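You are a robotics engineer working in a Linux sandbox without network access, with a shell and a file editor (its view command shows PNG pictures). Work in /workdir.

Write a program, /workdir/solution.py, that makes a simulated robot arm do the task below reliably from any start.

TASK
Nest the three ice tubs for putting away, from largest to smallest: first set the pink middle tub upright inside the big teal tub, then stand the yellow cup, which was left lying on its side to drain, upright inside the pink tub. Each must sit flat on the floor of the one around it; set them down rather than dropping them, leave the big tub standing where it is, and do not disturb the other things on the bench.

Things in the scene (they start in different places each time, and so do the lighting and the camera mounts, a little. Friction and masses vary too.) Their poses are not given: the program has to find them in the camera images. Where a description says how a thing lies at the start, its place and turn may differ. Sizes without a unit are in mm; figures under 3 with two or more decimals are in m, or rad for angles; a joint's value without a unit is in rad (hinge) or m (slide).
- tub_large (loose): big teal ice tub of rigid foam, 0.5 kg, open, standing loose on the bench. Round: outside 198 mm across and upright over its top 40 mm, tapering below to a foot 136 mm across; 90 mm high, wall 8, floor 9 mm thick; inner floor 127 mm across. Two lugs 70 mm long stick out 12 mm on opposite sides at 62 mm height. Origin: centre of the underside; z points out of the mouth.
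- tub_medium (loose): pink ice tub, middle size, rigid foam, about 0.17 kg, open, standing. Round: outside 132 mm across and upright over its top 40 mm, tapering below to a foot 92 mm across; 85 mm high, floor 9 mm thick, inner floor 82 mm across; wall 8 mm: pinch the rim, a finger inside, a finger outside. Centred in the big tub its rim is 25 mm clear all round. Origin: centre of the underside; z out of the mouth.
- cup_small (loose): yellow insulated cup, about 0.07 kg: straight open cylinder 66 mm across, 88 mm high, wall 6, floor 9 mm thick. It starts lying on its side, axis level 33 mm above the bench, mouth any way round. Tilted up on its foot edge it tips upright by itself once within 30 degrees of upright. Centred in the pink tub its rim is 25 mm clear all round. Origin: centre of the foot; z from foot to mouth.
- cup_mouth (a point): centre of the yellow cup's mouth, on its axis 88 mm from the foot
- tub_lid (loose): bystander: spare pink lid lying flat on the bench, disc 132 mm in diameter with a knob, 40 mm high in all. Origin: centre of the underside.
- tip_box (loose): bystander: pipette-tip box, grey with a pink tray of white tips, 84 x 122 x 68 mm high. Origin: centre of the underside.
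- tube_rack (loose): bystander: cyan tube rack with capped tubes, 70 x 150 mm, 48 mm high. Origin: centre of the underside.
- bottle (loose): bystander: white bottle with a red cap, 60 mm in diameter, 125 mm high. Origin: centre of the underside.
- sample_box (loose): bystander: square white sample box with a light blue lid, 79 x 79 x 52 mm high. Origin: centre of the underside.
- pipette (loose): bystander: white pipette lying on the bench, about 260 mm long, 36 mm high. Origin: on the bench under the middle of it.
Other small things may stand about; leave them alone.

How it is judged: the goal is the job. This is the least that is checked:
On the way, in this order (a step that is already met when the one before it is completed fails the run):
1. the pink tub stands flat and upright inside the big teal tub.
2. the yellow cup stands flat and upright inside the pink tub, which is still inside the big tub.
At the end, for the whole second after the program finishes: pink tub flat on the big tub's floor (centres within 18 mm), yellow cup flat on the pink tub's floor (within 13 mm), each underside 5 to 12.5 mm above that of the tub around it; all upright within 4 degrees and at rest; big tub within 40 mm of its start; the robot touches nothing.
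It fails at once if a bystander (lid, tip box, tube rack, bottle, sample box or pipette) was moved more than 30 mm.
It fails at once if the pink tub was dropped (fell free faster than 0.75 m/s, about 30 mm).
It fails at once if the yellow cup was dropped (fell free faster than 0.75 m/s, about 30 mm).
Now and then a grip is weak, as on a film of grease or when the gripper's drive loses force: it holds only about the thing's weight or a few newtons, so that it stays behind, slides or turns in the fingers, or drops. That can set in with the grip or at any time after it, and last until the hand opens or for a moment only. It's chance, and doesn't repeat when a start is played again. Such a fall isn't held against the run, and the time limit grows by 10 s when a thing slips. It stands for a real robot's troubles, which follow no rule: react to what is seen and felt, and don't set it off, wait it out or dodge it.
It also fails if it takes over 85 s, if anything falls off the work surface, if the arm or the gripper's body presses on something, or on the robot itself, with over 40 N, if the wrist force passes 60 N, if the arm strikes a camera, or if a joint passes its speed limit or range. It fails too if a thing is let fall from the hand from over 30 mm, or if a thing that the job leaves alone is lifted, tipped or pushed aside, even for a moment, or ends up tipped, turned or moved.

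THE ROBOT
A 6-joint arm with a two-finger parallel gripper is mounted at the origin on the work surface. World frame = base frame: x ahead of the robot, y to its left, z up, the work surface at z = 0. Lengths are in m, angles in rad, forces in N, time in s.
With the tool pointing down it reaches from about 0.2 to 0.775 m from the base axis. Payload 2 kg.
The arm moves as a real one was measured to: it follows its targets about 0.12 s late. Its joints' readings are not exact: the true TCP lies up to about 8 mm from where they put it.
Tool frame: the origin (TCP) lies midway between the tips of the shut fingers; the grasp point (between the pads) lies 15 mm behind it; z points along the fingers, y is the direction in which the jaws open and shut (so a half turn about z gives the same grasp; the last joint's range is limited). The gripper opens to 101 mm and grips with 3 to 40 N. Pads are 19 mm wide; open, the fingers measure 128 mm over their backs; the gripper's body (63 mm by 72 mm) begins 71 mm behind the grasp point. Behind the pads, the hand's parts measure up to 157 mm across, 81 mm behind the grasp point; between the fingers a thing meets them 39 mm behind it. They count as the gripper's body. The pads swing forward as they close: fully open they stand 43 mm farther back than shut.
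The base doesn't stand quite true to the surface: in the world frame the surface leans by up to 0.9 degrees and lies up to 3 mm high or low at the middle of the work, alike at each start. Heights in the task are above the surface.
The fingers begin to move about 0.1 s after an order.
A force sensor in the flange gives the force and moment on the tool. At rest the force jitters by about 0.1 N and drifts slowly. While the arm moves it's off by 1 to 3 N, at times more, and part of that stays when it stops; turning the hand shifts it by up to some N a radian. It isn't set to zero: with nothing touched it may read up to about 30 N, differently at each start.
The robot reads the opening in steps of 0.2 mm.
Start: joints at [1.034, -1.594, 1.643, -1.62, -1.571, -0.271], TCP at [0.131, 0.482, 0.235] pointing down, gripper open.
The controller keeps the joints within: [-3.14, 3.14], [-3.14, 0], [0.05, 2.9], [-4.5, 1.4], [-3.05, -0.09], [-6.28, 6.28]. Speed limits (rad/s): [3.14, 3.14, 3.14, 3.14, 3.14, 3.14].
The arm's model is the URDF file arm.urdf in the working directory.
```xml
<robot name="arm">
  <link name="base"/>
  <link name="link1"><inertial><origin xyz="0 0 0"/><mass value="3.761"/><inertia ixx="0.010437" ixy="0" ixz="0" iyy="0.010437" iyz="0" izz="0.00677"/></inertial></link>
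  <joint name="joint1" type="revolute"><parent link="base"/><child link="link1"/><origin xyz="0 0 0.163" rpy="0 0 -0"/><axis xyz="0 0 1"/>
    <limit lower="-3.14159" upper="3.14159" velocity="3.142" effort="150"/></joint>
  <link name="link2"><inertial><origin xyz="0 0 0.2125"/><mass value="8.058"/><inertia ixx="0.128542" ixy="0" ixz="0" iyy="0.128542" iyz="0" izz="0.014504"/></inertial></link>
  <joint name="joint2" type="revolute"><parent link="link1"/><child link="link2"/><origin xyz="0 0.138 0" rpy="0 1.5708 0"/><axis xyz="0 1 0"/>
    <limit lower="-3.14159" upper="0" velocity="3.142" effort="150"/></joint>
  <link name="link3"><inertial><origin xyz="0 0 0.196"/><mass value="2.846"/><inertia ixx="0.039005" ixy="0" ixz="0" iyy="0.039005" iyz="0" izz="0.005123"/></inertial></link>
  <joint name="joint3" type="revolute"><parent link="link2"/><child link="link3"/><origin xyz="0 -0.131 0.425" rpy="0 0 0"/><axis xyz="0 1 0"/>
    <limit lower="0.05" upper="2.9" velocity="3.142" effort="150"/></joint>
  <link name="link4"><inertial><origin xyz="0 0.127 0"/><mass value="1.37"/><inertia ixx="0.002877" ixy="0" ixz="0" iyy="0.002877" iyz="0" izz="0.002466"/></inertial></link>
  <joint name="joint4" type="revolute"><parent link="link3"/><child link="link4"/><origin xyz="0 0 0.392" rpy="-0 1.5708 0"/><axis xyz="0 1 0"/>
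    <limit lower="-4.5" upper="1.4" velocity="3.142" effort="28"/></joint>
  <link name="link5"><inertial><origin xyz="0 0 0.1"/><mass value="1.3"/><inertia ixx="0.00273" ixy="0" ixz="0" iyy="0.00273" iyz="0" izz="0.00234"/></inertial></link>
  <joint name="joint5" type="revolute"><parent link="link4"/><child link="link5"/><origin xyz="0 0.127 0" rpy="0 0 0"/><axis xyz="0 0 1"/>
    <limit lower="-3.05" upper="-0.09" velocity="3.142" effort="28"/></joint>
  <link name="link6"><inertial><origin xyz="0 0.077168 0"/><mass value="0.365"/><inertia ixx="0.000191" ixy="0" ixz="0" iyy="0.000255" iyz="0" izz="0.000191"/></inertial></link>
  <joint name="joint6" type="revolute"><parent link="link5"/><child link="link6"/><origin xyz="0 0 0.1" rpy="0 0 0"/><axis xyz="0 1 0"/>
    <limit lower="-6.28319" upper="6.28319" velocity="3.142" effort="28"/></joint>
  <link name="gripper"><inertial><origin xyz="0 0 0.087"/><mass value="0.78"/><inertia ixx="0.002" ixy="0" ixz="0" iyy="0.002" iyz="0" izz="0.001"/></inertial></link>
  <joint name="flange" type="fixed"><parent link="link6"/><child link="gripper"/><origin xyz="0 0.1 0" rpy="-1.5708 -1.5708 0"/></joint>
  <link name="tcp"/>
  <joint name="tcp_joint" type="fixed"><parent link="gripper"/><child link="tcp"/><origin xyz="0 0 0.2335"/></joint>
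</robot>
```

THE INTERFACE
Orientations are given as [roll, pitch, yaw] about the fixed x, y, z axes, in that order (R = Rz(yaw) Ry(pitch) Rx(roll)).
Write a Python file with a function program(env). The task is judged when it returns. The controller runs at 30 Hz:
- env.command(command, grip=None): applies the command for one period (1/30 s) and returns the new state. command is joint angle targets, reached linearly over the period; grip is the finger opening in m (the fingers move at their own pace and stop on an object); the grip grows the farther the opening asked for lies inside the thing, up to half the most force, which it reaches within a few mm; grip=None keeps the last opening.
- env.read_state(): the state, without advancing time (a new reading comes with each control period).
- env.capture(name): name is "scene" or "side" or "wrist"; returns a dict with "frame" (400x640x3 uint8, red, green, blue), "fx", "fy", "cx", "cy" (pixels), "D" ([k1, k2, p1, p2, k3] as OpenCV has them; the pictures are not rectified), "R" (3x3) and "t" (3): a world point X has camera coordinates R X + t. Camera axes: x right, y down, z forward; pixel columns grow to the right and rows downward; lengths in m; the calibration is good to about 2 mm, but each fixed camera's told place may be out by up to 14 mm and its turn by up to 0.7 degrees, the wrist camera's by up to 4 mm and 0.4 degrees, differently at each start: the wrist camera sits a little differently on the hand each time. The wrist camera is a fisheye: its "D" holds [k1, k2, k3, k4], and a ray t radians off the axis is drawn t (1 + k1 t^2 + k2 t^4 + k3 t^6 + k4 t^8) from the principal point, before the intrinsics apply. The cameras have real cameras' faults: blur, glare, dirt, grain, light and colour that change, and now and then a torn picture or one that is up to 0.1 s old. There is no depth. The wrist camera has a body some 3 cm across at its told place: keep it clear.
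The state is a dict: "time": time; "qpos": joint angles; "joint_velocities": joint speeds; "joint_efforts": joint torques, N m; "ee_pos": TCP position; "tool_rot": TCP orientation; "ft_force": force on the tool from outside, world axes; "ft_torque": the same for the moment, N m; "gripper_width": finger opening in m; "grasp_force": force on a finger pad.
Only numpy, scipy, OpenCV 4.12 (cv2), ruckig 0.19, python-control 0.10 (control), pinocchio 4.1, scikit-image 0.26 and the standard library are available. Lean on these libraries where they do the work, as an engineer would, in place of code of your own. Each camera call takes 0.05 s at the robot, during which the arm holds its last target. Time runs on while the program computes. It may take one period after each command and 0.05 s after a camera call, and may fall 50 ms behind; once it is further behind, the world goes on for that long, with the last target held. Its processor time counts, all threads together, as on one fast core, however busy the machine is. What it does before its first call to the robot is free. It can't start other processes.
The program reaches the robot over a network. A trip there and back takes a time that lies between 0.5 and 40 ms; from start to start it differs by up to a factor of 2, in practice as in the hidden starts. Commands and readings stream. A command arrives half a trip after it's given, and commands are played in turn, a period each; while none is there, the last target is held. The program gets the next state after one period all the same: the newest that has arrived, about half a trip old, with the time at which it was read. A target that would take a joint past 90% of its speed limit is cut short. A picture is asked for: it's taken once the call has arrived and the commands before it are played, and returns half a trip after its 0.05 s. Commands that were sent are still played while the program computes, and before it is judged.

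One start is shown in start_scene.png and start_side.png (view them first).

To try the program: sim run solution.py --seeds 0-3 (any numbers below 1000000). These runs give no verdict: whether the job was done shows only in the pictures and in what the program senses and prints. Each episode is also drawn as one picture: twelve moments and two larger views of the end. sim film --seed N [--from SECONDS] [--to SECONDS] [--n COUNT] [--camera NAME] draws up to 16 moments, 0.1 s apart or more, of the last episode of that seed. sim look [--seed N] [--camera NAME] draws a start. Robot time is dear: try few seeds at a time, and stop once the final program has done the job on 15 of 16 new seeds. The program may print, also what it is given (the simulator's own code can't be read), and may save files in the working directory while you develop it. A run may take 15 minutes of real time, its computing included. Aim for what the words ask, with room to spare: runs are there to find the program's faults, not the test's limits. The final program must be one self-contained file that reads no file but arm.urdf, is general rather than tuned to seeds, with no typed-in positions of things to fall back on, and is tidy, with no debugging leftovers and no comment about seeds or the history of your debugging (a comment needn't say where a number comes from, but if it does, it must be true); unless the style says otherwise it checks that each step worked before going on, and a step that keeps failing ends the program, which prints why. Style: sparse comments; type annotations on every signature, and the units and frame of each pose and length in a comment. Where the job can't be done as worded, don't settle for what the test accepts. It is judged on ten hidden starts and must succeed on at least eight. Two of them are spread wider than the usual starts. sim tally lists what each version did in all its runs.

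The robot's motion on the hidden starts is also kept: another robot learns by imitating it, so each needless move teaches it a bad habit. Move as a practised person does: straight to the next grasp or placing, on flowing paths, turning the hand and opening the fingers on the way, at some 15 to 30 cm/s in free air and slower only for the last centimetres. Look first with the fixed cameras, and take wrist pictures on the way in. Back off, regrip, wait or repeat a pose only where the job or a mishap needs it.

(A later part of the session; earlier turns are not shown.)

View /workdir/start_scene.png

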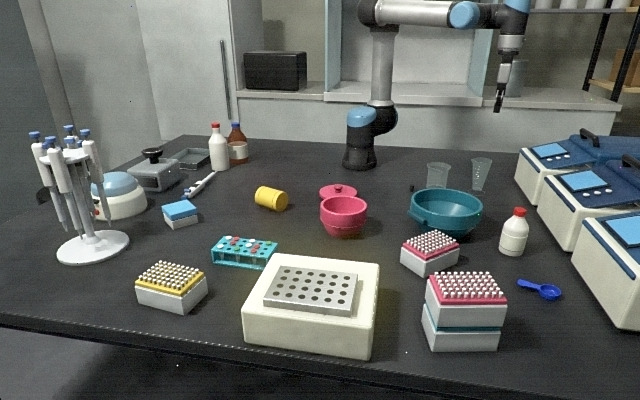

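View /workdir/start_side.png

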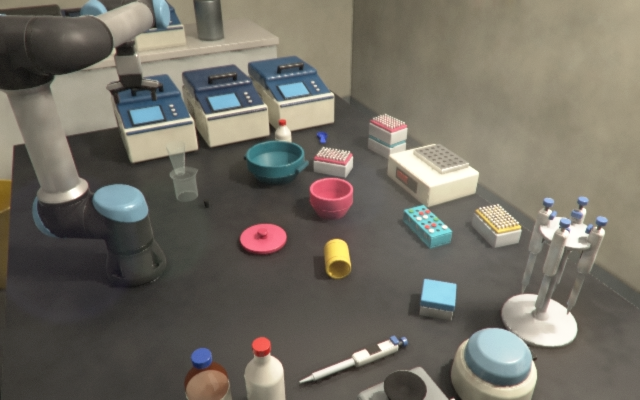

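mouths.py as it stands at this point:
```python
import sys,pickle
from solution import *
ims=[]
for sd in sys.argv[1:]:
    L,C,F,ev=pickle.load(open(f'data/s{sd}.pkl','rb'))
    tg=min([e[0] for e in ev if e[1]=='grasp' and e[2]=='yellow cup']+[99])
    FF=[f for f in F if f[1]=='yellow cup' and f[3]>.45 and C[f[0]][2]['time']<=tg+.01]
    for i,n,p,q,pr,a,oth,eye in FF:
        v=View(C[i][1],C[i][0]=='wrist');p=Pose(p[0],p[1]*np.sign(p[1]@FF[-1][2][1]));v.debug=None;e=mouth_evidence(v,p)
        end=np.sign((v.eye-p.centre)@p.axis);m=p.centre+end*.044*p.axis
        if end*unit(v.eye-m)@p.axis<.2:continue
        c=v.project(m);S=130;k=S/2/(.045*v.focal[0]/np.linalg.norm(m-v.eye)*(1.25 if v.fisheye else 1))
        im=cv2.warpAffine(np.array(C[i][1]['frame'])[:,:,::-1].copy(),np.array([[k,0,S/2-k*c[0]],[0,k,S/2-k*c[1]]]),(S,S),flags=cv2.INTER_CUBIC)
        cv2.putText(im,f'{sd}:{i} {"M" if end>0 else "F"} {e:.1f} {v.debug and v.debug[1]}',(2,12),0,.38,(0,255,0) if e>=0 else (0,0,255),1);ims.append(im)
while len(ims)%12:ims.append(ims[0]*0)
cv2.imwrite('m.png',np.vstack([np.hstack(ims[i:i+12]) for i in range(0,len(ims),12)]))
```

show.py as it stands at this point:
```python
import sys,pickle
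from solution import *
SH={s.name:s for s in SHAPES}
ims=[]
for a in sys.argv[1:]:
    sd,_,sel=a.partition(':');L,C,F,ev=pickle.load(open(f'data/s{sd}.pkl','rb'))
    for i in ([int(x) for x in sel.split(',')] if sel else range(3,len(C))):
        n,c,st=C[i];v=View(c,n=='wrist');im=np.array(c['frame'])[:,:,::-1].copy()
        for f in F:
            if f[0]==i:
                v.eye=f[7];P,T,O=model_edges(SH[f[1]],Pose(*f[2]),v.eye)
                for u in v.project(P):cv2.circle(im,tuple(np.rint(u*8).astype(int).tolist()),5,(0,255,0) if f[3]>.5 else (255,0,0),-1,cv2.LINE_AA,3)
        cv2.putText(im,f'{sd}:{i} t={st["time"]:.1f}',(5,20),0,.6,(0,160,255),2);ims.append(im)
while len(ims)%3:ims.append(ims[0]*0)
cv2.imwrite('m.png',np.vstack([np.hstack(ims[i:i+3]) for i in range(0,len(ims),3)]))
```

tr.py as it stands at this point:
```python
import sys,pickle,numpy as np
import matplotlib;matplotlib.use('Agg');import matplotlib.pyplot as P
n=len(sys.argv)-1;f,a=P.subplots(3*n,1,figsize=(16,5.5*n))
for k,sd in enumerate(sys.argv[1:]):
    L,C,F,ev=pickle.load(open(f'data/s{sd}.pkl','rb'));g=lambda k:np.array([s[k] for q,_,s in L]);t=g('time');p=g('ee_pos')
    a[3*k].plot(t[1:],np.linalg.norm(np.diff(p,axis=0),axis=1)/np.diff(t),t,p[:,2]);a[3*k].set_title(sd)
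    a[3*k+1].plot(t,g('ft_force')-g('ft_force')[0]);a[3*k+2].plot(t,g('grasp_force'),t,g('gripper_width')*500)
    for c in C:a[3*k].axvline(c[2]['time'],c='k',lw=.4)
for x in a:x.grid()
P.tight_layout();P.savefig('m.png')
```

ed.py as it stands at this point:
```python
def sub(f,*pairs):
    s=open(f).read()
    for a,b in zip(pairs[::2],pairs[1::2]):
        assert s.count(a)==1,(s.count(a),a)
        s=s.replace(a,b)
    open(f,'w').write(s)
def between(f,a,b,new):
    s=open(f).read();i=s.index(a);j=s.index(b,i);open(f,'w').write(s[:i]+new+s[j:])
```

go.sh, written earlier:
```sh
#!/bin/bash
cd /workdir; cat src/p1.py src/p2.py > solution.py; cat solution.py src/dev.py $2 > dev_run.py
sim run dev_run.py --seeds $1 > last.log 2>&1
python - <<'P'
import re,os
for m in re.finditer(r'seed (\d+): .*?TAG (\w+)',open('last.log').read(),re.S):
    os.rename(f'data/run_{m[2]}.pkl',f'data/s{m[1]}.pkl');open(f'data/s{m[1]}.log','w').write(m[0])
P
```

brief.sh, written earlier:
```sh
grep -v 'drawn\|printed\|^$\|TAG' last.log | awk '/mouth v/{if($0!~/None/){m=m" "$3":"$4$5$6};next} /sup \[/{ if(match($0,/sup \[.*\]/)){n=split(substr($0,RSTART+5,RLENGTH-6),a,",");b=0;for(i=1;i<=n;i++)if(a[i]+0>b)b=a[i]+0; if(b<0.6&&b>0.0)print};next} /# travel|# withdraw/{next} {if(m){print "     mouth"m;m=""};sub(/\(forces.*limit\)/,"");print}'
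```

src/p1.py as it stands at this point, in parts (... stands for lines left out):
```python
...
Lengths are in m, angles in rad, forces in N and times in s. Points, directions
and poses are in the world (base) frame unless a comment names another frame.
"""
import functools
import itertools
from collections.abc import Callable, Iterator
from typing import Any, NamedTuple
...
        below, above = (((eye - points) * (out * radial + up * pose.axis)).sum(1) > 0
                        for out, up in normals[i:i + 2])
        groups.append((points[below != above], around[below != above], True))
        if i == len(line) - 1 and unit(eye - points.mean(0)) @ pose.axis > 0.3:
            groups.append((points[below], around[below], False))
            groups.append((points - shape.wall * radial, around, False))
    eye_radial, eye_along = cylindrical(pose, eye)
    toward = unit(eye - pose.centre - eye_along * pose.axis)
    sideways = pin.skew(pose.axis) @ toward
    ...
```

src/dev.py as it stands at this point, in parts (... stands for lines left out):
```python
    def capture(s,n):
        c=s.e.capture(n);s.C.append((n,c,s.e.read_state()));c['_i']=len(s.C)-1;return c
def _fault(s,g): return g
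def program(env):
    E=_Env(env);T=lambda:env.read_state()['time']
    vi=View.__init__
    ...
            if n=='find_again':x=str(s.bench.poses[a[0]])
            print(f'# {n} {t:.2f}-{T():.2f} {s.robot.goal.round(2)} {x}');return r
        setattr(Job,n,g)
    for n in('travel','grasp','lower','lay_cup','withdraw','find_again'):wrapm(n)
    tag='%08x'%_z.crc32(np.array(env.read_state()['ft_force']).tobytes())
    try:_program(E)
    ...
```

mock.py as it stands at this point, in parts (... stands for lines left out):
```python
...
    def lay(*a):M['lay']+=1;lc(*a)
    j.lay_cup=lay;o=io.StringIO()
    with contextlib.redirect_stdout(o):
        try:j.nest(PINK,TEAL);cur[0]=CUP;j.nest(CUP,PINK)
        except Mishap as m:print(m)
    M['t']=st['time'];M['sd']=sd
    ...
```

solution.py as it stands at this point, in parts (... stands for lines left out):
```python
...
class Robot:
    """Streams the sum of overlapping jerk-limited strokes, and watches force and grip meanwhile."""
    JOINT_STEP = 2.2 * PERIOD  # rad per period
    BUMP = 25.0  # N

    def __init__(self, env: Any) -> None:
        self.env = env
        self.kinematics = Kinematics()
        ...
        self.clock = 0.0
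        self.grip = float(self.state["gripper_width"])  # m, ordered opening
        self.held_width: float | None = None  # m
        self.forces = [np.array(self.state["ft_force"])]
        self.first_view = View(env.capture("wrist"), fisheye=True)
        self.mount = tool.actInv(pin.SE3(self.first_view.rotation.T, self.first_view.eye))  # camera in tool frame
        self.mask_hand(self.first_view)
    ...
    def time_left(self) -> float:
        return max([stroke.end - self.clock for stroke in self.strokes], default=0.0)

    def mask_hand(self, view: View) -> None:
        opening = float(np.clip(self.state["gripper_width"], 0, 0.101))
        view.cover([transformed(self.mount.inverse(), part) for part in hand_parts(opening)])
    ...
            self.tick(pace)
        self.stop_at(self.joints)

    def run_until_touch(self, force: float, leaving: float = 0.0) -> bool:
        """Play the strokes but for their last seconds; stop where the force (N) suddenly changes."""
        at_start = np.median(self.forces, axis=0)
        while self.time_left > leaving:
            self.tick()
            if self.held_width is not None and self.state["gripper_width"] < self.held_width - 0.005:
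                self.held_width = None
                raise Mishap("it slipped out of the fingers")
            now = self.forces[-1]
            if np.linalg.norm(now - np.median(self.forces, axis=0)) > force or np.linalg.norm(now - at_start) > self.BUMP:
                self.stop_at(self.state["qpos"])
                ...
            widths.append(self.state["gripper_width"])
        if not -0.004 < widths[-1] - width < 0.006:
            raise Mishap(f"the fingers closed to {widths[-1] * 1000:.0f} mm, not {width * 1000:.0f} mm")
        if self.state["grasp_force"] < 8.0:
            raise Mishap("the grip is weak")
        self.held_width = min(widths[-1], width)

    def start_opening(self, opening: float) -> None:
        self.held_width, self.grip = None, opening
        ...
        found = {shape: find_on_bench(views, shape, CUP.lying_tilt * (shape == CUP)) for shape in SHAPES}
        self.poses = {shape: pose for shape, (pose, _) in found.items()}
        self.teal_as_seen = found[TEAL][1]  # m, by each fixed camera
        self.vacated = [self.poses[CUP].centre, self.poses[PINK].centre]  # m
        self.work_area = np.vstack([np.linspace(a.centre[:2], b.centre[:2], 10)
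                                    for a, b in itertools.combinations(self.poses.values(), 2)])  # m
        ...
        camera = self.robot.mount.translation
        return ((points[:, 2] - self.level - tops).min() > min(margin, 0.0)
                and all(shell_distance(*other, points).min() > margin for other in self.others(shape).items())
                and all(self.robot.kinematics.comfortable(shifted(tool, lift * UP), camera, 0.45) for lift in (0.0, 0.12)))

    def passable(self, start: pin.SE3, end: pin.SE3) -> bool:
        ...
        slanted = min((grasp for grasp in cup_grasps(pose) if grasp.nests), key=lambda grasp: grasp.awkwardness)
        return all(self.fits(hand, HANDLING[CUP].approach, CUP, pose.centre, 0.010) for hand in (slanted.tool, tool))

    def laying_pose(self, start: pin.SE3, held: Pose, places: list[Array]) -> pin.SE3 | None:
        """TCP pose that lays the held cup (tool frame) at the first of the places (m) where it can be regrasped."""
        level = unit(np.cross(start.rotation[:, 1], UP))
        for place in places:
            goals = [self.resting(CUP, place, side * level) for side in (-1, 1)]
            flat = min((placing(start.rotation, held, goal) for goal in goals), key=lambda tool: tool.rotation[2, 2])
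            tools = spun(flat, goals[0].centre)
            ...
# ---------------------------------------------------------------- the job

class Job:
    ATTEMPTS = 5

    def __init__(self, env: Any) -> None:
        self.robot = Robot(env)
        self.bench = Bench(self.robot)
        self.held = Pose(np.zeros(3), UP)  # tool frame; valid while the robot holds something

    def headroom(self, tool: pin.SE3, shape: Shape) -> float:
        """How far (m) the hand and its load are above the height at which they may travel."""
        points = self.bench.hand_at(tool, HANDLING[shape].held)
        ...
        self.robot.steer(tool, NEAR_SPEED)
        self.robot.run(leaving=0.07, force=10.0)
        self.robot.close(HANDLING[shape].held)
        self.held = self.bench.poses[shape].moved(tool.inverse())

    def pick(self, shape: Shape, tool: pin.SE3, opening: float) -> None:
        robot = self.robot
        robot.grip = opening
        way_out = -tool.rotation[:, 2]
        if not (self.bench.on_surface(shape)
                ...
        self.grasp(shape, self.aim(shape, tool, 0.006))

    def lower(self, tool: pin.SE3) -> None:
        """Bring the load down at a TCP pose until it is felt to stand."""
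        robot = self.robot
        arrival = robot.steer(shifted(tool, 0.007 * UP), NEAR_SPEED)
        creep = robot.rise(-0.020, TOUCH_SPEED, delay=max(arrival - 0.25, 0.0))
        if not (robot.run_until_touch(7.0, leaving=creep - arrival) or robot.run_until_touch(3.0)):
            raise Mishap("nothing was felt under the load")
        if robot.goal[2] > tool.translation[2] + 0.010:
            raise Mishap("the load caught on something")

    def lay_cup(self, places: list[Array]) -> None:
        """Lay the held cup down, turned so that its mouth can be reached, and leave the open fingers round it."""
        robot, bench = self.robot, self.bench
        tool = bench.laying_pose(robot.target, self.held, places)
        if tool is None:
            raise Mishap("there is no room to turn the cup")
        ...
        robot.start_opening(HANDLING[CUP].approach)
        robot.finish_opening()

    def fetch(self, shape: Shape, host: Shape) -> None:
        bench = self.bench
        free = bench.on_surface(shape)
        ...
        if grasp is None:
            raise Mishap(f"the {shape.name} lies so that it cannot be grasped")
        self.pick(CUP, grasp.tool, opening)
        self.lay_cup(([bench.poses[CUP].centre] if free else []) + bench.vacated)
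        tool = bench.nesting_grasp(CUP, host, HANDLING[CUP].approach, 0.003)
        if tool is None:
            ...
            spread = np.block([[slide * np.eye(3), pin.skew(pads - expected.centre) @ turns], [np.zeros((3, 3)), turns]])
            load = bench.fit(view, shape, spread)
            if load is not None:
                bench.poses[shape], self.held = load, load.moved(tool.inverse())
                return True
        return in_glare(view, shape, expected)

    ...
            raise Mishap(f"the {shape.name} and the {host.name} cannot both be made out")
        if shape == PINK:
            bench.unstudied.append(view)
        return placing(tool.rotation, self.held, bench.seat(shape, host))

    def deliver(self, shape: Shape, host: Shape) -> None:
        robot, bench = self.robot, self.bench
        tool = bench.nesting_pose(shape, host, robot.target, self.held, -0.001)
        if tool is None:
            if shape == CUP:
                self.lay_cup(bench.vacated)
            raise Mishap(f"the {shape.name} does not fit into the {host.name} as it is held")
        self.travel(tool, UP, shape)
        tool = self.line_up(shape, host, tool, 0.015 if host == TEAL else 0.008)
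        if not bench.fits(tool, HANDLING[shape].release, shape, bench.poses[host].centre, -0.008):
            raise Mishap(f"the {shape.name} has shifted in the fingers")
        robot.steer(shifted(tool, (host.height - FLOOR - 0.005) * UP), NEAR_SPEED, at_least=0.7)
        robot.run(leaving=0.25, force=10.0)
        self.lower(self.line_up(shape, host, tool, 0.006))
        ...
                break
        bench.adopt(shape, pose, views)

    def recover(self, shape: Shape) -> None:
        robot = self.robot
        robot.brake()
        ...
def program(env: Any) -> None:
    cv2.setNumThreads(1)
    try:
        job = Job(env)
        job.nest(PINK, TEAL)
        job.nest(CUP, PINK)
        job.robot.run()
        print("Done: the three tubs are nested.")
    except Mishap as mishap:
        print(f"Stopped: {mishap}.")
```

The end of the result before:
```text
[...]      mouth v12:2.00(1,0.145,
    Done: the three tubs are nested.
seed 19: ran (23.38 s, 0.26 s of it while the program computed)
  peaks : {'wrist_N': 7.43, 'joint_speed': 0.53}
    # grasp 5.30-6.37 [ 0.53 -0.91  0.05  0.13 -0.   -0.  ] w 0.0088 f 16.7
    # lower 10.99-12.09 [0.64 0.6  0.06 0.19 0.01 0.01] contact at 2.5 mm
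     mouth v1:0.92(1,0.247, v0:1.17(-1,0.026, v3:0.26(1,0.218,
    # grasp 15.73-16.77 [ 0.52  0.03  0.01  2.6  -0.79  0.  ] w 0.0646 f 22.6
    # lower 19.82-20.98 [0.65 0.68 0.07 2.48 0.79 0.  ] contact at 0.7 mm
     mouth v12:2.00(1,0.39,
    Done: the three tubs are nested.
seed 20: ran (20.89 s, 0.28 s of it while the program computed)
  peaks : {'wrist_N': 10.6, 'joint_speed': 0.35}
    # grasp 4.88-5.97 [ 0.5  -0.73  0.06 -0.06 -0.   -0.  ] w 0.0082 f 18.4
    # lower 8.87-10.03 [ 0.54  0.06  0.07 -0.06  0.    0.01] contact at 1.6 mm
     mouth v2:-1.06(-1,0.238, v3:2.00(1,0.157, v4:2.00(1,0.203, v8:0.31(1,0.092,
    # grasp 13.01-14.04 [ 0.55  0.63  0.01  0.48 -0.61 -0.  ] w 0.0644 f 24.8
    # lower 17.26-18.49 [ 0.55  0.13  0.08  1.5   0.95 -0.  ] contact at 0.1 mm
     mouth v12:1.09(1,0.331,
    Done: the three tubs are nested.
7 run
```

```bash
cd /workdir; grep 'v1[012]\|travel' data/s14.log; grep travel data/s1[5-9].log | grep -e '-0.79'; python mouths.py 0 6 7 8 9 12 13 14 15 16 17 18 19 20 2>&1; cp m.png m2.png; python show.py 14:10,11,12 15:3,5,7,8,9 20:11,12 17:8 19:8 2>&1; cp m.png m3.png; python tr.py 15 12
```

View /workdir/m2.png

View /workdir/m3.png

View /workdir/m.png

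```text
    # travel 0.29-4.36 [ 0.64 -0.48  0.12  0.09  0.    0.  ] 
    # travel 6.01-8.97 [0.61 0.47 0.17 0.19 0.   0.  ] 
    # travel 11.62-13.36 [ 0.48 -0.24  0.11  1.12 -0.79  0.  ] 
    # travel 15.35-17.85 [0.61 0.33 0.17 0.81 0.79 0.  ] 
    #  17.91 v10 yellow cup [0.5845 0.1883 0.165 ] d[-0.5 -4.9  3.3] tilt 5.4 da 1.6 sup [0.87, 0.87]
    #  17.91 v10 pink tub [0.5866 0.2132 0.0521] d[2.4 0.8 1.3] tilt 0.7 da 0.3 sup [0.9, 0.9]
    #  18.43 v11 yellow cup [0.5849 0.2101 0.1476] d[-0.4 -0.6 -0.1] tilt 1.4 da 0.7 sup [0.89, 0.89]
    #  18.43 v11 pink tub [0.5866 0.2132 0.0524] d[0.1 0.  0.3] tilt 0.7 da 0.0 sup [0.83, 0.83]
    #  20.16 v12 yellow cup [0.5858 0.2121 0.064 ] d[-0.7 -0.9 -4.2] tilt 0.7 da 0.7 sup [0.7, 0.72]
    #   mouth v12 2.00 (1, 0.418, 15) axis [-0.  0.  1.]
    #  20.16 v12 pink tub [0.5864 0.2131 0.0527] d[-0.2 -0.1  0.3] tilt 0.5 da 0.2 sup [0.79, 0.8]
data/s15.log:    # travel 10.02-11.22 [ 0.61  0.45  0.11 -0.16 -0.79  0.  ] 
data/s15.log:    # travel 15.01-15.04 [ 0.61  0.45  0.12 -0.18 -0.79  0.  ] 
data/s16.log:    # travel 9.07-11.18 [ 0.55 -0.05  0.11  2.39 -0.79  0.  ] 
data/s17.log:    # travel 11.16-13.16 [ 0.51  0.22  0.11  2.12 -0.79  0.  ] 
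data/s18.log:    # travel 10.18-12.02 [ 0.69  0.61  0.11 -1.79 -0.79  0.  ] 
data/s19.log:    # travel 12.97-15.07 [ 0.52  0.05  0.11  2.61 -0.79  0.  ]
```

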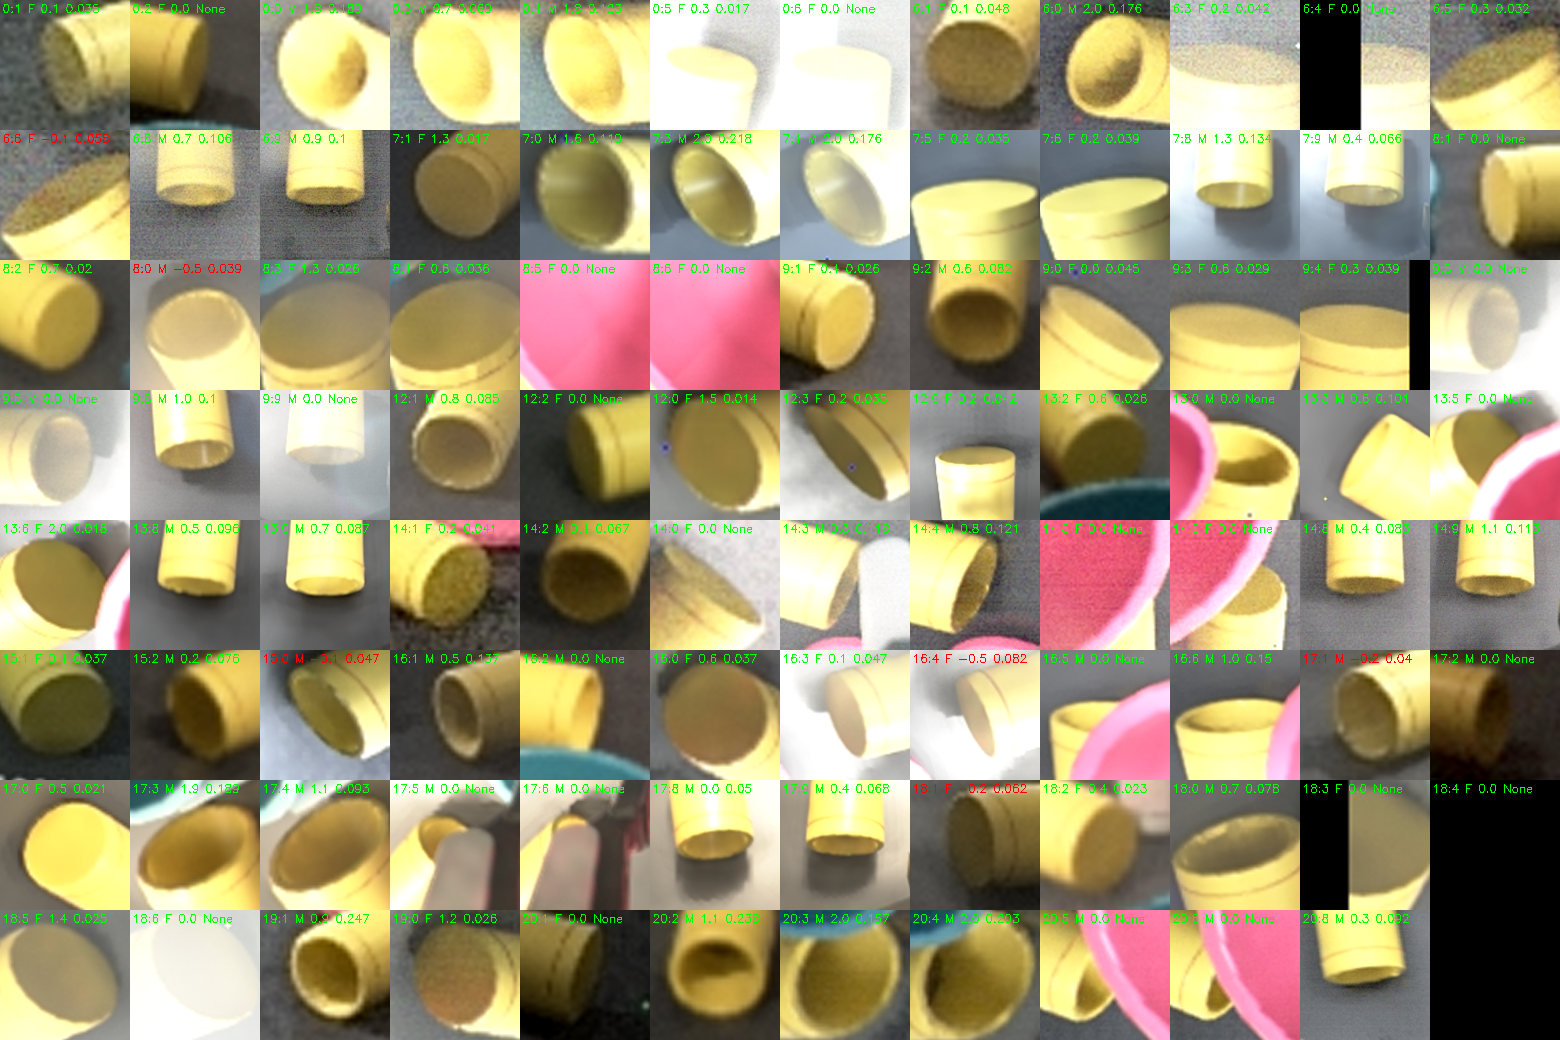

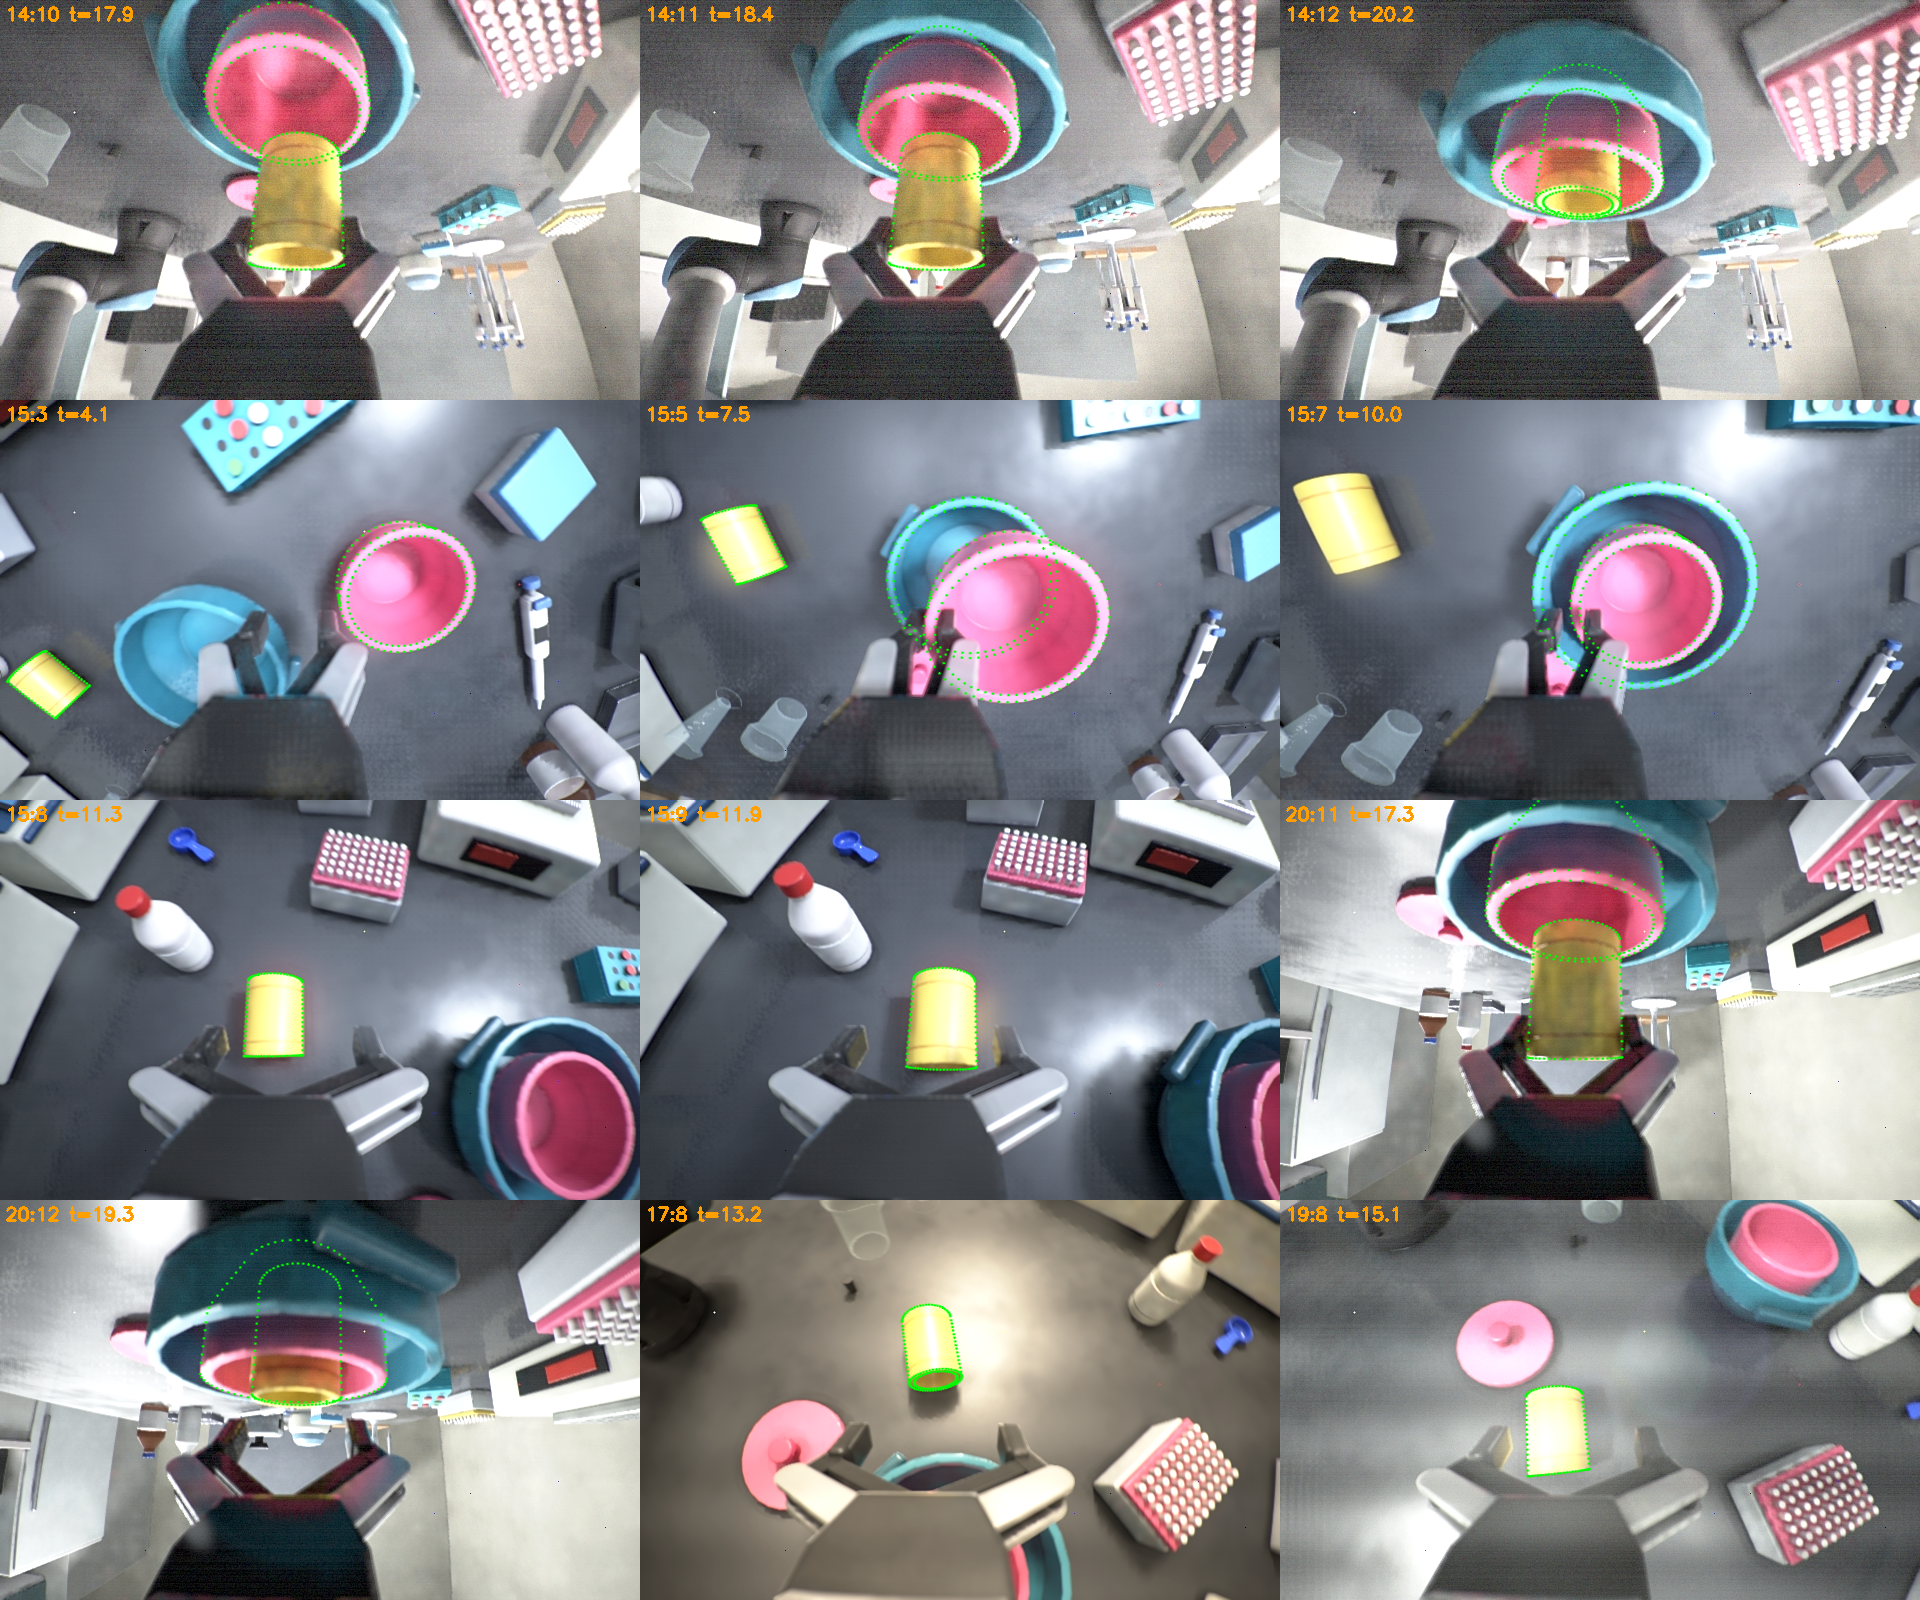

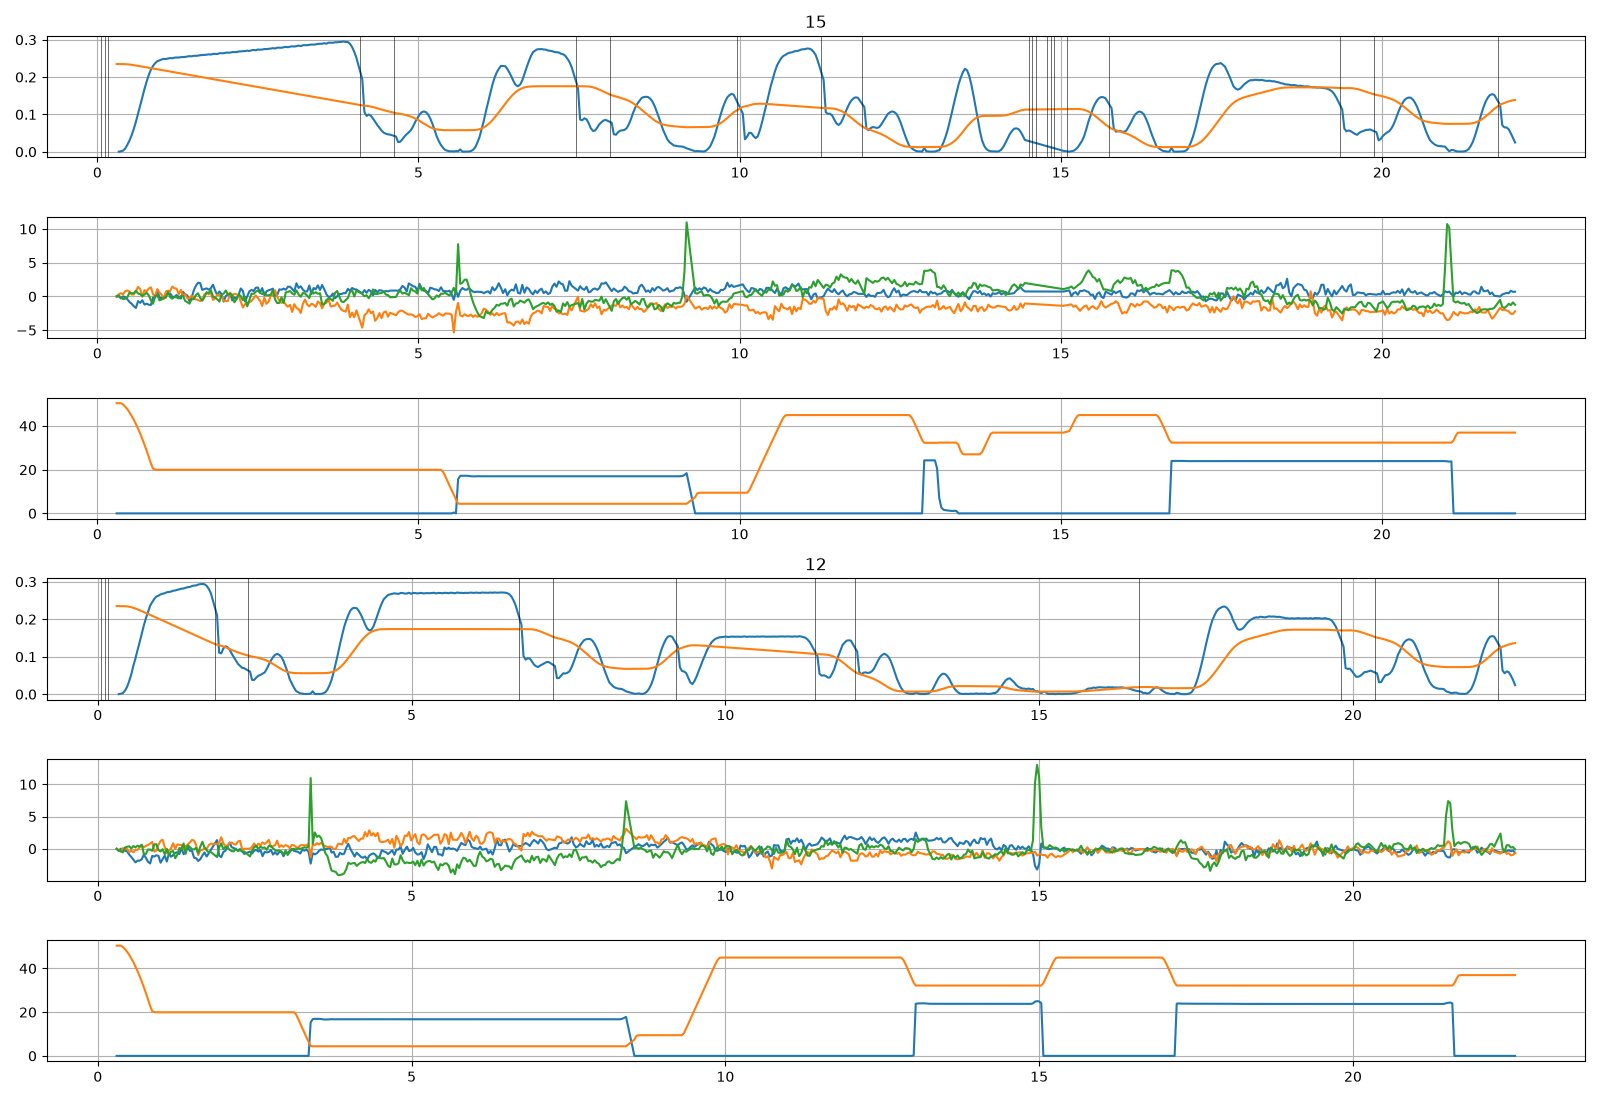

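```bash
cd /workdir; python - <<'E' 2>&1
from ed import *
f='src/p1.py'
sub(f,'''        if i == len(line) - 1 and unit(eye - points.mean(0)) @ pose.axis > 0.3:
            groups.append((points[below], around[below], False))
            groups.append((points - shape.wall * radial, around, False))
''','''        mouth_facing = unit(eye - points.mean(0)) @ pose.axis if i == len(line) - 1 else 0.0
        if mouth_facing > 0.15:
            groups.append((points[below], around[below], False))
        if mouth_facing > 0.3:
            groups.append((points - shape.wall * radial, around, False))
''')
f='src/p2.py'
sub(f,"    BUMP = 25.0  # N\n","    BUMP = 25.0  # N\n    FIRM_GRIP = 8.0  # N\n",
'''    def mask_hand(''','''    @property
    def grips_firmly(self) -> bool:
        return self.state["grasp_force"] > self.FIRM_GRIP

    def mask_hand(''',
"        self.forces = [np.array(self.state[\"ft_force\"])]\n","        self.was_firm = False\n        self.forces = [np.array(self.state[\"ft_force\"])]\n",
'''            if self.held_width is not None and self.state["gripper_width"] < self.held_width - 0.005:
                self.held_width = None
                raise Mishap("it slipped out of the fingers")
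''','''            self.check_grip()
''',
'''    def run_until_touch(''','''    def check_grip(self) -> None:
        if self.held_width is None:
            return
        if self.state["gripper_width"] < self.held_width - 0.005:
            self.held_width = None
            raise Mishap("it slipped out of the fingers")
        was_firm, self.was_firm = self.was_firm, self.grips_firmly
        if was_firm and not self.grips_firmly:
            raise Mishap("the grip gave way")

    def run_until_touch(''',
'''        if self.state["grasp_force"] < 8.0:''','''        if not self.grips_firmly:''',
"        self.held_width = min(widths[-1], width)\n","        self.held_width, self.was_firm = min(widths[-1], width), True\n",
"self.vacated = [self.poses[CUP].centre, self.poses[PINK].centre]  # m","self.vacated: list[Array] = []  # m, places that things were taken from, the latest first",
'''        self.held = self.bench.poses[shape].moved(tool.inverse())
''','''        self.held = self.bench.poses[shape].moved(tool.inverse())
        self.taken_at = tool
        if self.bench.on_surface(shape):
            self.bench.vacated.insert(0, self.bench.poses[shape].centre)
''',
"valid while the robot holds something\n","valid while the robot holds something\n        self.taken_at = self.robot.target  # TCP pose of the last grasp\n",
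'''        """Bring the load down at a TCP pose until it is felt to stand."""''','''        """Bring the load down until it is felt to stand, or to a little below the TCP pose if it slides in the grip."""''',
'''        creep = robot.rise(-0.020, TOUCH_SPEED, delay=max(arrival - 0.25, 0.0))
        if not (robot.run_until_touch(7.0, leaving=creep - arrival) or robot.run_until_touch(3.0)):
            raise Mishap("nothing was felt under the load")
''','''        creep = robot.rise(-0.017, TOUCH_SPEED, delay=max(arrival - 0.25, 0.0))
        if not robot.run_until_touch(7.0, leaving=creep - arrival):
            robot.run_until_touch(3.0)
''',"shifted(tool, 0.007 * UP)","shifted(tool, 0.008 * UP)",
"self.lay_cup(([bench.poses[CUP].centre] if free else []) + bench.vacated)","self.lay_cup()",
"def lay_cup(self, places: list[Array])","def lay_cup(self)","bench.laying_pose(robot.target, self.held, places)","bench.laying_pose(robot.target, self.held)",
"held: Pose, places: list[Array]) -> pin.SE3 | None:","held: Pose) -> pin.SE3 | None:",
"at the first of the places (m) where it can be regrasped","in a vacated place, turned so that it can be regrasped","for place in places:\n            goals","for place in self.vacated:\n            goals",
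'''                bench.poses[shape], self.held = load, load.moved(tool.inverse())
''','''                bench.poses[shape] = load
                if shape == CUP:
                    bench.weigh_mouth(view, load)
                self.held = bench.poses[shape].moved(tool.inverse())
''',
'''        return placing(tool.rotation, self.held, bench.seat(shape, host))
''','''        seat = bench.seat(shape, host)
        lined_up = placing(tool.rotation, self.held, seat)
        if (angle_between(tool.rotation @ self.held.axis, UP) > 0.2
                or not bench.fits(lined_up, HANDLING[shape].release, shape, seat.centre, -0.008)):
            raise Mishap("it does not sit in the fingers as planned")
        return lined_up
''',
'''        if not bench.fits(tool, HANDLING[shape].release, shape, bench.poses[host].centre, -0.008):
            raise Mishap(f"the {shape.name} has shifted in the fingers")
''','',
'''                self.lay_cup(bench.vacated)
''','''                self.lay_cup()
            else:
                self.put_back(shape)
''',
'''    def fetch(''','''    def put_back(self, shape: Shape) -> None:
        """Set the load down where a thing was last taken from."""
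        robot, rotation = self.robot, self.taken_at.rotation
        goal = self.bench.resting(shape, self.bench.vacated[0], rotation @ self.held.axis)
        tool = placing(rotation, self.held, goal)
        if np.linalg.norm((goal.centre - self.held.moved(robot.target).centre)[:2]) > 0.03:
            self.travel(tool, UP, shape)
        self.lower(tool)
        self.bench.poses[shape] = goal
        robot.start_opening(HANDLING[shape].approach)
        robot.finish_opening()

    def fetch(''',
"camera, 0.45) for lift","camera, 0.45 if margin > 0 else 0.3)\n                        for lift")
between(f,"    def recover(","def program",'''    def recover(self, shape: Shape, host: Shape) -> None:
        """Stop, and find out where the shape now is, in the hand or out of it."""
        robot, bench = self.robot, self.bench
        robot.brake()
        if robot.held_width is not None:
            self.measure_load(*robot.look(), shape)
            with contextlib.suppress(Mishap):
                robot.check_grip()
        if robot.held_width is not None and not robot.grips_firmly:
            back, on = cdist([bench.poses[shape].centre], [bench.vacated[0], bench.poses[host].centre])[0]
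            if back < on:
                self.put_back(shape)
        if robot.held_width is None:
            robot.start_opening(max(robot.grip, HANDLING[shape].release))
            robot.finish_opening()
            robot.rise(max(-self.headroom(robot.target, shape), 0.0), NEAR_SPEED)
            robot.run()
            self.find_again(shape)

    def next_step(self) -> tuple[Shape, Shape] | None:
        return next((step for step in ((PINK, TEAL), (CUP, PINK)) if not self.is_nested(*step)), None)

    def nest_all(self) -> None:
        mishaps: collections.Counter[Shape] = collections.Counter()
        step, upset = self.next_step(), False
        while step is not None:
            try:
                if upset:
                    self.recover(*step)
                    upset = False
                else:
                    if self.robot.held_width is None:
                        self.fetch(*step)
                    self.deliver(*step)
                    self.withdraw(*step)
                if self.robot.held_width is None:
                    step = self.next_step()
            except Mishap as mishap:
                shape, host = step
                print(f"Trouble with the {shape.name}: {mishap}.")
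                upset = True
                mishaps[shape] += 1
                if mishaps[shape] == self.ATTEMPTS:
                    raise Mishap(f"the {shape.name} could not be put into the {host.name}") from mishap
        self.robot.run()


''')
sub(f,'''        job = Job(env)
        job.nest(PINK, TEAL)
        job.nest(CUP, PINK)
        job.robot.run()
''','''        Job(env).nest_all()
''',"ATTEMPTS = 5","ATTEMPTS = 6")
sub('src/p1.py',"import functools\n","import collections\nimport contextlib\nimport functools\n")
sub('mock.py',"try:j.nest(PINK,TEAL);cur[0]=CUP;j.nest(CUP,PINK)","ff=j.fetch\n        def f2(s,h):cur[0]=s;ff(s,h)\n        j.fetch=f2\n        try:j.nest_all()")
sub('src/dev.py',"'withdraw','find_again')","'withdraw','find_again','put_back')")
E
cat > inj.sh <<'E'
#!/bin/bash
# inj.sh seed thing(P|C) delay mode(drop|weak|blip)
cat > src/inj.py <<P
_S={'t0':None,'done':False}
def _fault(s,g):
    if _S['done'] or not s.L or not hasattr(s,'job'): return g
    st=s.L[-1][2];hw=s.job.robot.held_width
    if _S['t0'] is None:
        if hw is not None and (hw>.03)==('$2'=='C'): _S['t0']=st['time'];_S['w']=st['gripper_width'];_S['g']=g
        return g
    dt=st['time']-_S['t0']-$3
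    if dt<0: return g
    if '$4'=='weak':
        if g!=_S['g']: _S['done']=True;return g
        return _S['w']+(.0012 if '$2'=='C' else .0008) if st['grasp_force']>.05 else g
    if dt>(.3 if '$4'=='drop' else .1): _S['done']=True
    return _S['w']+(.006 if '$4'=='drop' else .002)
P
echo "== $*"; ./go.sh $1 src/inj.py; bash brief.sh | grep -v '^1 run'
E
chmod +x inj.sh; ./inj.sh 1 P 1.6 drop; ./inj.sh 3 C 1.6 drop; ./inj.sh 4 C 2.3 drop; ./inj.sh 5 P 1.9 drop
```

```text
== 1 P 1.6 drop
seed 1: ran (27.92 s, 0.65 s of it while the program computed)
  peaks : {'wrist_N': 8.32, 'joint_speed': 0.57}
    # grasp 4.89-5.99 [ 0.61 -0.49  0.06  0.09 -0.   -0.  ] w 0.0086 f 18.6
    Trouble with the pink tub: the grip gave way.
    #  8.06 v5 pink tub [0.6136 0.0337 0.1597] d[-3.5 -2.4 -0.4] tilt 0.1 da 0.1 sup [0.47, 0.43, 0.55, 0.51, 0.53, 0.5, 0.46, 0.43]
    Trouble with the pink tub: it slipped out of the fingers.
    # find_again 8.82-9.88 [ 0.62 -0.06  0.17  0.12 -0.   -0.  ] Pose(centre=array([0.6201, 0.036 , 0.041 ]), axis=array([-0.0001,  0.0001,  1.    ]))
    # grasp 11.30-12.40 [ 0.6   0.15  0.06  0.27 -0.   -0.  ] w 0.0078 f 19.7
    # lower 14.98-16.15 [ 0.61  0.7   0.06  0.25  0.01 -0.01] contact at 2.3 mm
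     mouth v1:0.16(-1,0.041, v0:-0.08(-1,0.068, v23:-1.96(-1,0.218, v24:1.96(1,0.195, v26:1.57(1,0.196, v27:1.29(1,0.172,
    # grasp 20.00-21.03 [ 0.59 -0.15  0.01 -1.86 -0.79 -0.  ] w 0.0647 f 22.7
    # lower 24.16-25.52 [ 0.64  0.63  0.07 -1.85  0.79  0.  ] contact at -0.9 mm
     mouth v30:2.00(1,0.352,
    Done: the three tubs are nested.
== 3 C 1.6 drop
seed 3: ran (32.18 s, 0.64 s of it while the program computed)
  peaks : {'wrist_N': 9.44, 'joint_speed': 0.56}
    # grasp 5.49-6.59 [ 0.64 -0.74  0.06 -0.05 -0.    0.  ] w 0.0078 f 19.9
    # lower 10.78-11.88 [0.61 0.49 0.06 0.03 0.02 0.01] contact at 3.5 mm
     mouth v1:0.46(1,0.163, v2:0.74(-1,0.027, v0:0.39(1,0.297, v3:1.68(-1,0.022, v4:1.62(-1,0.022, v5:0.89(1,0.088, v6:2.00(1,0.159,
    # grasp 15.47-16.51 [ 0.55  0.19  0.02 -2.26 -0.78  0.  ] w 0.0644 f 22.9
    Trouble with the yellow cup: the grip gave way.
    #  18.55 v10 yellow cup [0.5234 0.2374 0.1725] d[-5.6  3.1 -0.9] tilt 35.9 da 0.4 sup [0.39, 0.41, 0.37, 0.41, 0.4, 0.4, 0.38, 0.39]
    #  18.60 v10 yellow cup [0.514  0.2374 0.1726] d[-15.    3.   -0.9] tilt 30.3 da 6.6 sup [0.42, 0.45, 0.44, 0.41, 0.47, 0.51, 0.48, 0.46]
    Trouble with the yellow cup: it slipped out of the fingers.
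     mouth v15:-0.98(-1,0.118, v16:-0.10(1,0.039,
    # find_again 19.37-21.20 [ 0.53  0.16  0.1  -2.1   0.    0.  ] Pose(centre=array([0.5246, 0.0819, 0.0301]), axis=array([-0.1126, -0.9936, -0.0002]))
     mouth v17:0.55(1,0.08, v18:0.52(1,0.074,
    # grasp 24.49-25.52 [ 0.53  0.14  0.01 -4.97 -0.79 -0.  ] w 0.0644 f 24.2
    # lower 28.61-29.77 [ 0.61  0.56  0.07 -4.87  0.8  -0.  ] contact at 2.1 mm
     mouth v21:1.97(1,0.334,
    Done: the three tubs are nested.
== 4 C 2.3 drop
seed 4: ran (17.56 s, 0.86 s of it while the program computed)
  peaks : {'wrist_N': 7.71, 'joint_speed': 0.49}
    # grasp 2.73-3.83 [ 0.5   0.39  0.05 -0.   -0.   -0.  ] w 0.0086 f 17.5
    # lower 6.05-7.15 [0.6  0.04 0.06 0.09 0.01 0.  ] contact at 3.4 mm
     mouth v1:-0.67(1,0.028, v2:1.08(1,0.219, v3:0.55(-1,0.034, v4:0.59(-1,0.036, v5:-0.47(-1,0.063, v6:0.17(-1,0.046, v8:0.74(1,0.108, v9:1.40(1,0.16,
    # grasp 10.72-11.75 [ 0.55 -0.42  0.01  1.03 -0.79 -0.  ] w 0.0646 f 25.1
    Trouble with the yellow cup: the grip gave way.
    #  14.50 v10 yellow cup [0.5957 0.0787 0.1493] d[-0.7  2.1 -6.4] tilt 2.7 da 0.2 sup [0.39, 0.31, 0.3, 0.28, 0.28, 0.3, 0.27, 0.34]
    #  14.55 v10 yellow cup [0.6078 0.1125 0.1482] d[11.4 35.9 -7.4] tilt 30.9 da 28.0 sup [0.3, 0.47, 0.31, 0.4, 0.28, 0.36, 0.39, 0.43]
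    Trouble with the yellow cup: it slipped out of the fingers.
     mouth v17:0.41(1,0.153, v18:0.33(1,0.117, v19:2.00(1,0.422,
    # find_again 15.43-16.20 [ 0.59  0.06  0.18  1.02  0.68 -0.  ] Pose(centre=array([0.6017, 0.0908, 0.0583]), axis=array([-0.0036,  0.0015,  1.    ]))
    Done: the three tubs are nested.
== 5 P 1.9 drop
seed 5: ran (12.13 s, 1.31 s of it while the program computed)
  peaks : {'wrist_N': 2.12, 'joint_speed': 0.18}
    # grasp 3.58-4.65 [ 0.56  0.01  0.05 -0.01 -0.   -0.  ] w 0.0088 f 16.3
    Trouble with the pink tub: the grip gave way.
    #  5.47 v5 pink tub [0.5555 0.0671 0.1097] d[-0.5 -2.5 -1.7] tilt 0.3 da 0.4 sup [0.33, 0.32, 0.34, 0.34, 0.36, 0.34, 0.37, 0.29]
    #  5.52 v5 pink tub [0.5529 0.0605 0.0743] d[ -3.2  -9.1 -37.1] tilt 36.6 da 36.5 sup [0.37, 0.5, 0.44, 0.5, 0.34, 0.38, 0.36, 0.38]
     mouth v14:0.09(1,0.057,
    # find_again 5.85-6.53 [ 0.56  0.01  0.13 -0.01 -0.   -0.  ] Pose(centre=array([0.5489, 0.0747, 0.0545]), axis=array([ 0.2809, -0.2336, -0.9309]))
    Trouble with the pink tub: the pink tub lies so that it cannot be grasped.
     mouth v29:0.06(1,0.054,
    # find_again 6.63-7.62 [ 0.56  0.01  0.13 -0.01 -0.   -0.  ] Pose(centre=array([0.5409, 0.0772, 0.0542]), axis=array([ 0.4778, -0.3255, -0.8159]))
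    Trouble with the pink tub: the pink tub lies so that it cannot be grasped.
     mouth v41:0.11(1,0.057,
    # find_again 7.93-8.78 [ 0.56  0.01  0.13 -0.01 -0.   -0.  ] Pose(centre=array([0.5541, 0.0795, 0.0392]), axis=array([ 0.,  0., -1.]))
    Trouble with the pink tub: the pink tub lies so that it cannot be grasped.
     mouth v47:0.05(1,0.053,
    # find_again 8.88-9.40 [ 0.56  0.01  0.13 -0.01 -0.   -0.  ] Pose(centre=array([0.5541, 0.0795, 0.0392]), axis=array([ 0.,  0., -1.]))
    Trouble with the pink tub: the pink tub lies so that it cannot be grasped.
     mouth v65:0.07(1,0.054,
    # find_again 9.55-10.72 [ 0.56  0.01  0.13 -0.01 -0.   -0.  ] Pose(centre=array([0.5541, 0.0797, 0.0389]), axis=array([ 0.,  0., -1.]))
    Trouble with the pink tub: the pink tub lies so that it cannot be grasped.
    Stopped: the pink tub could not be put into the teal tub.
```

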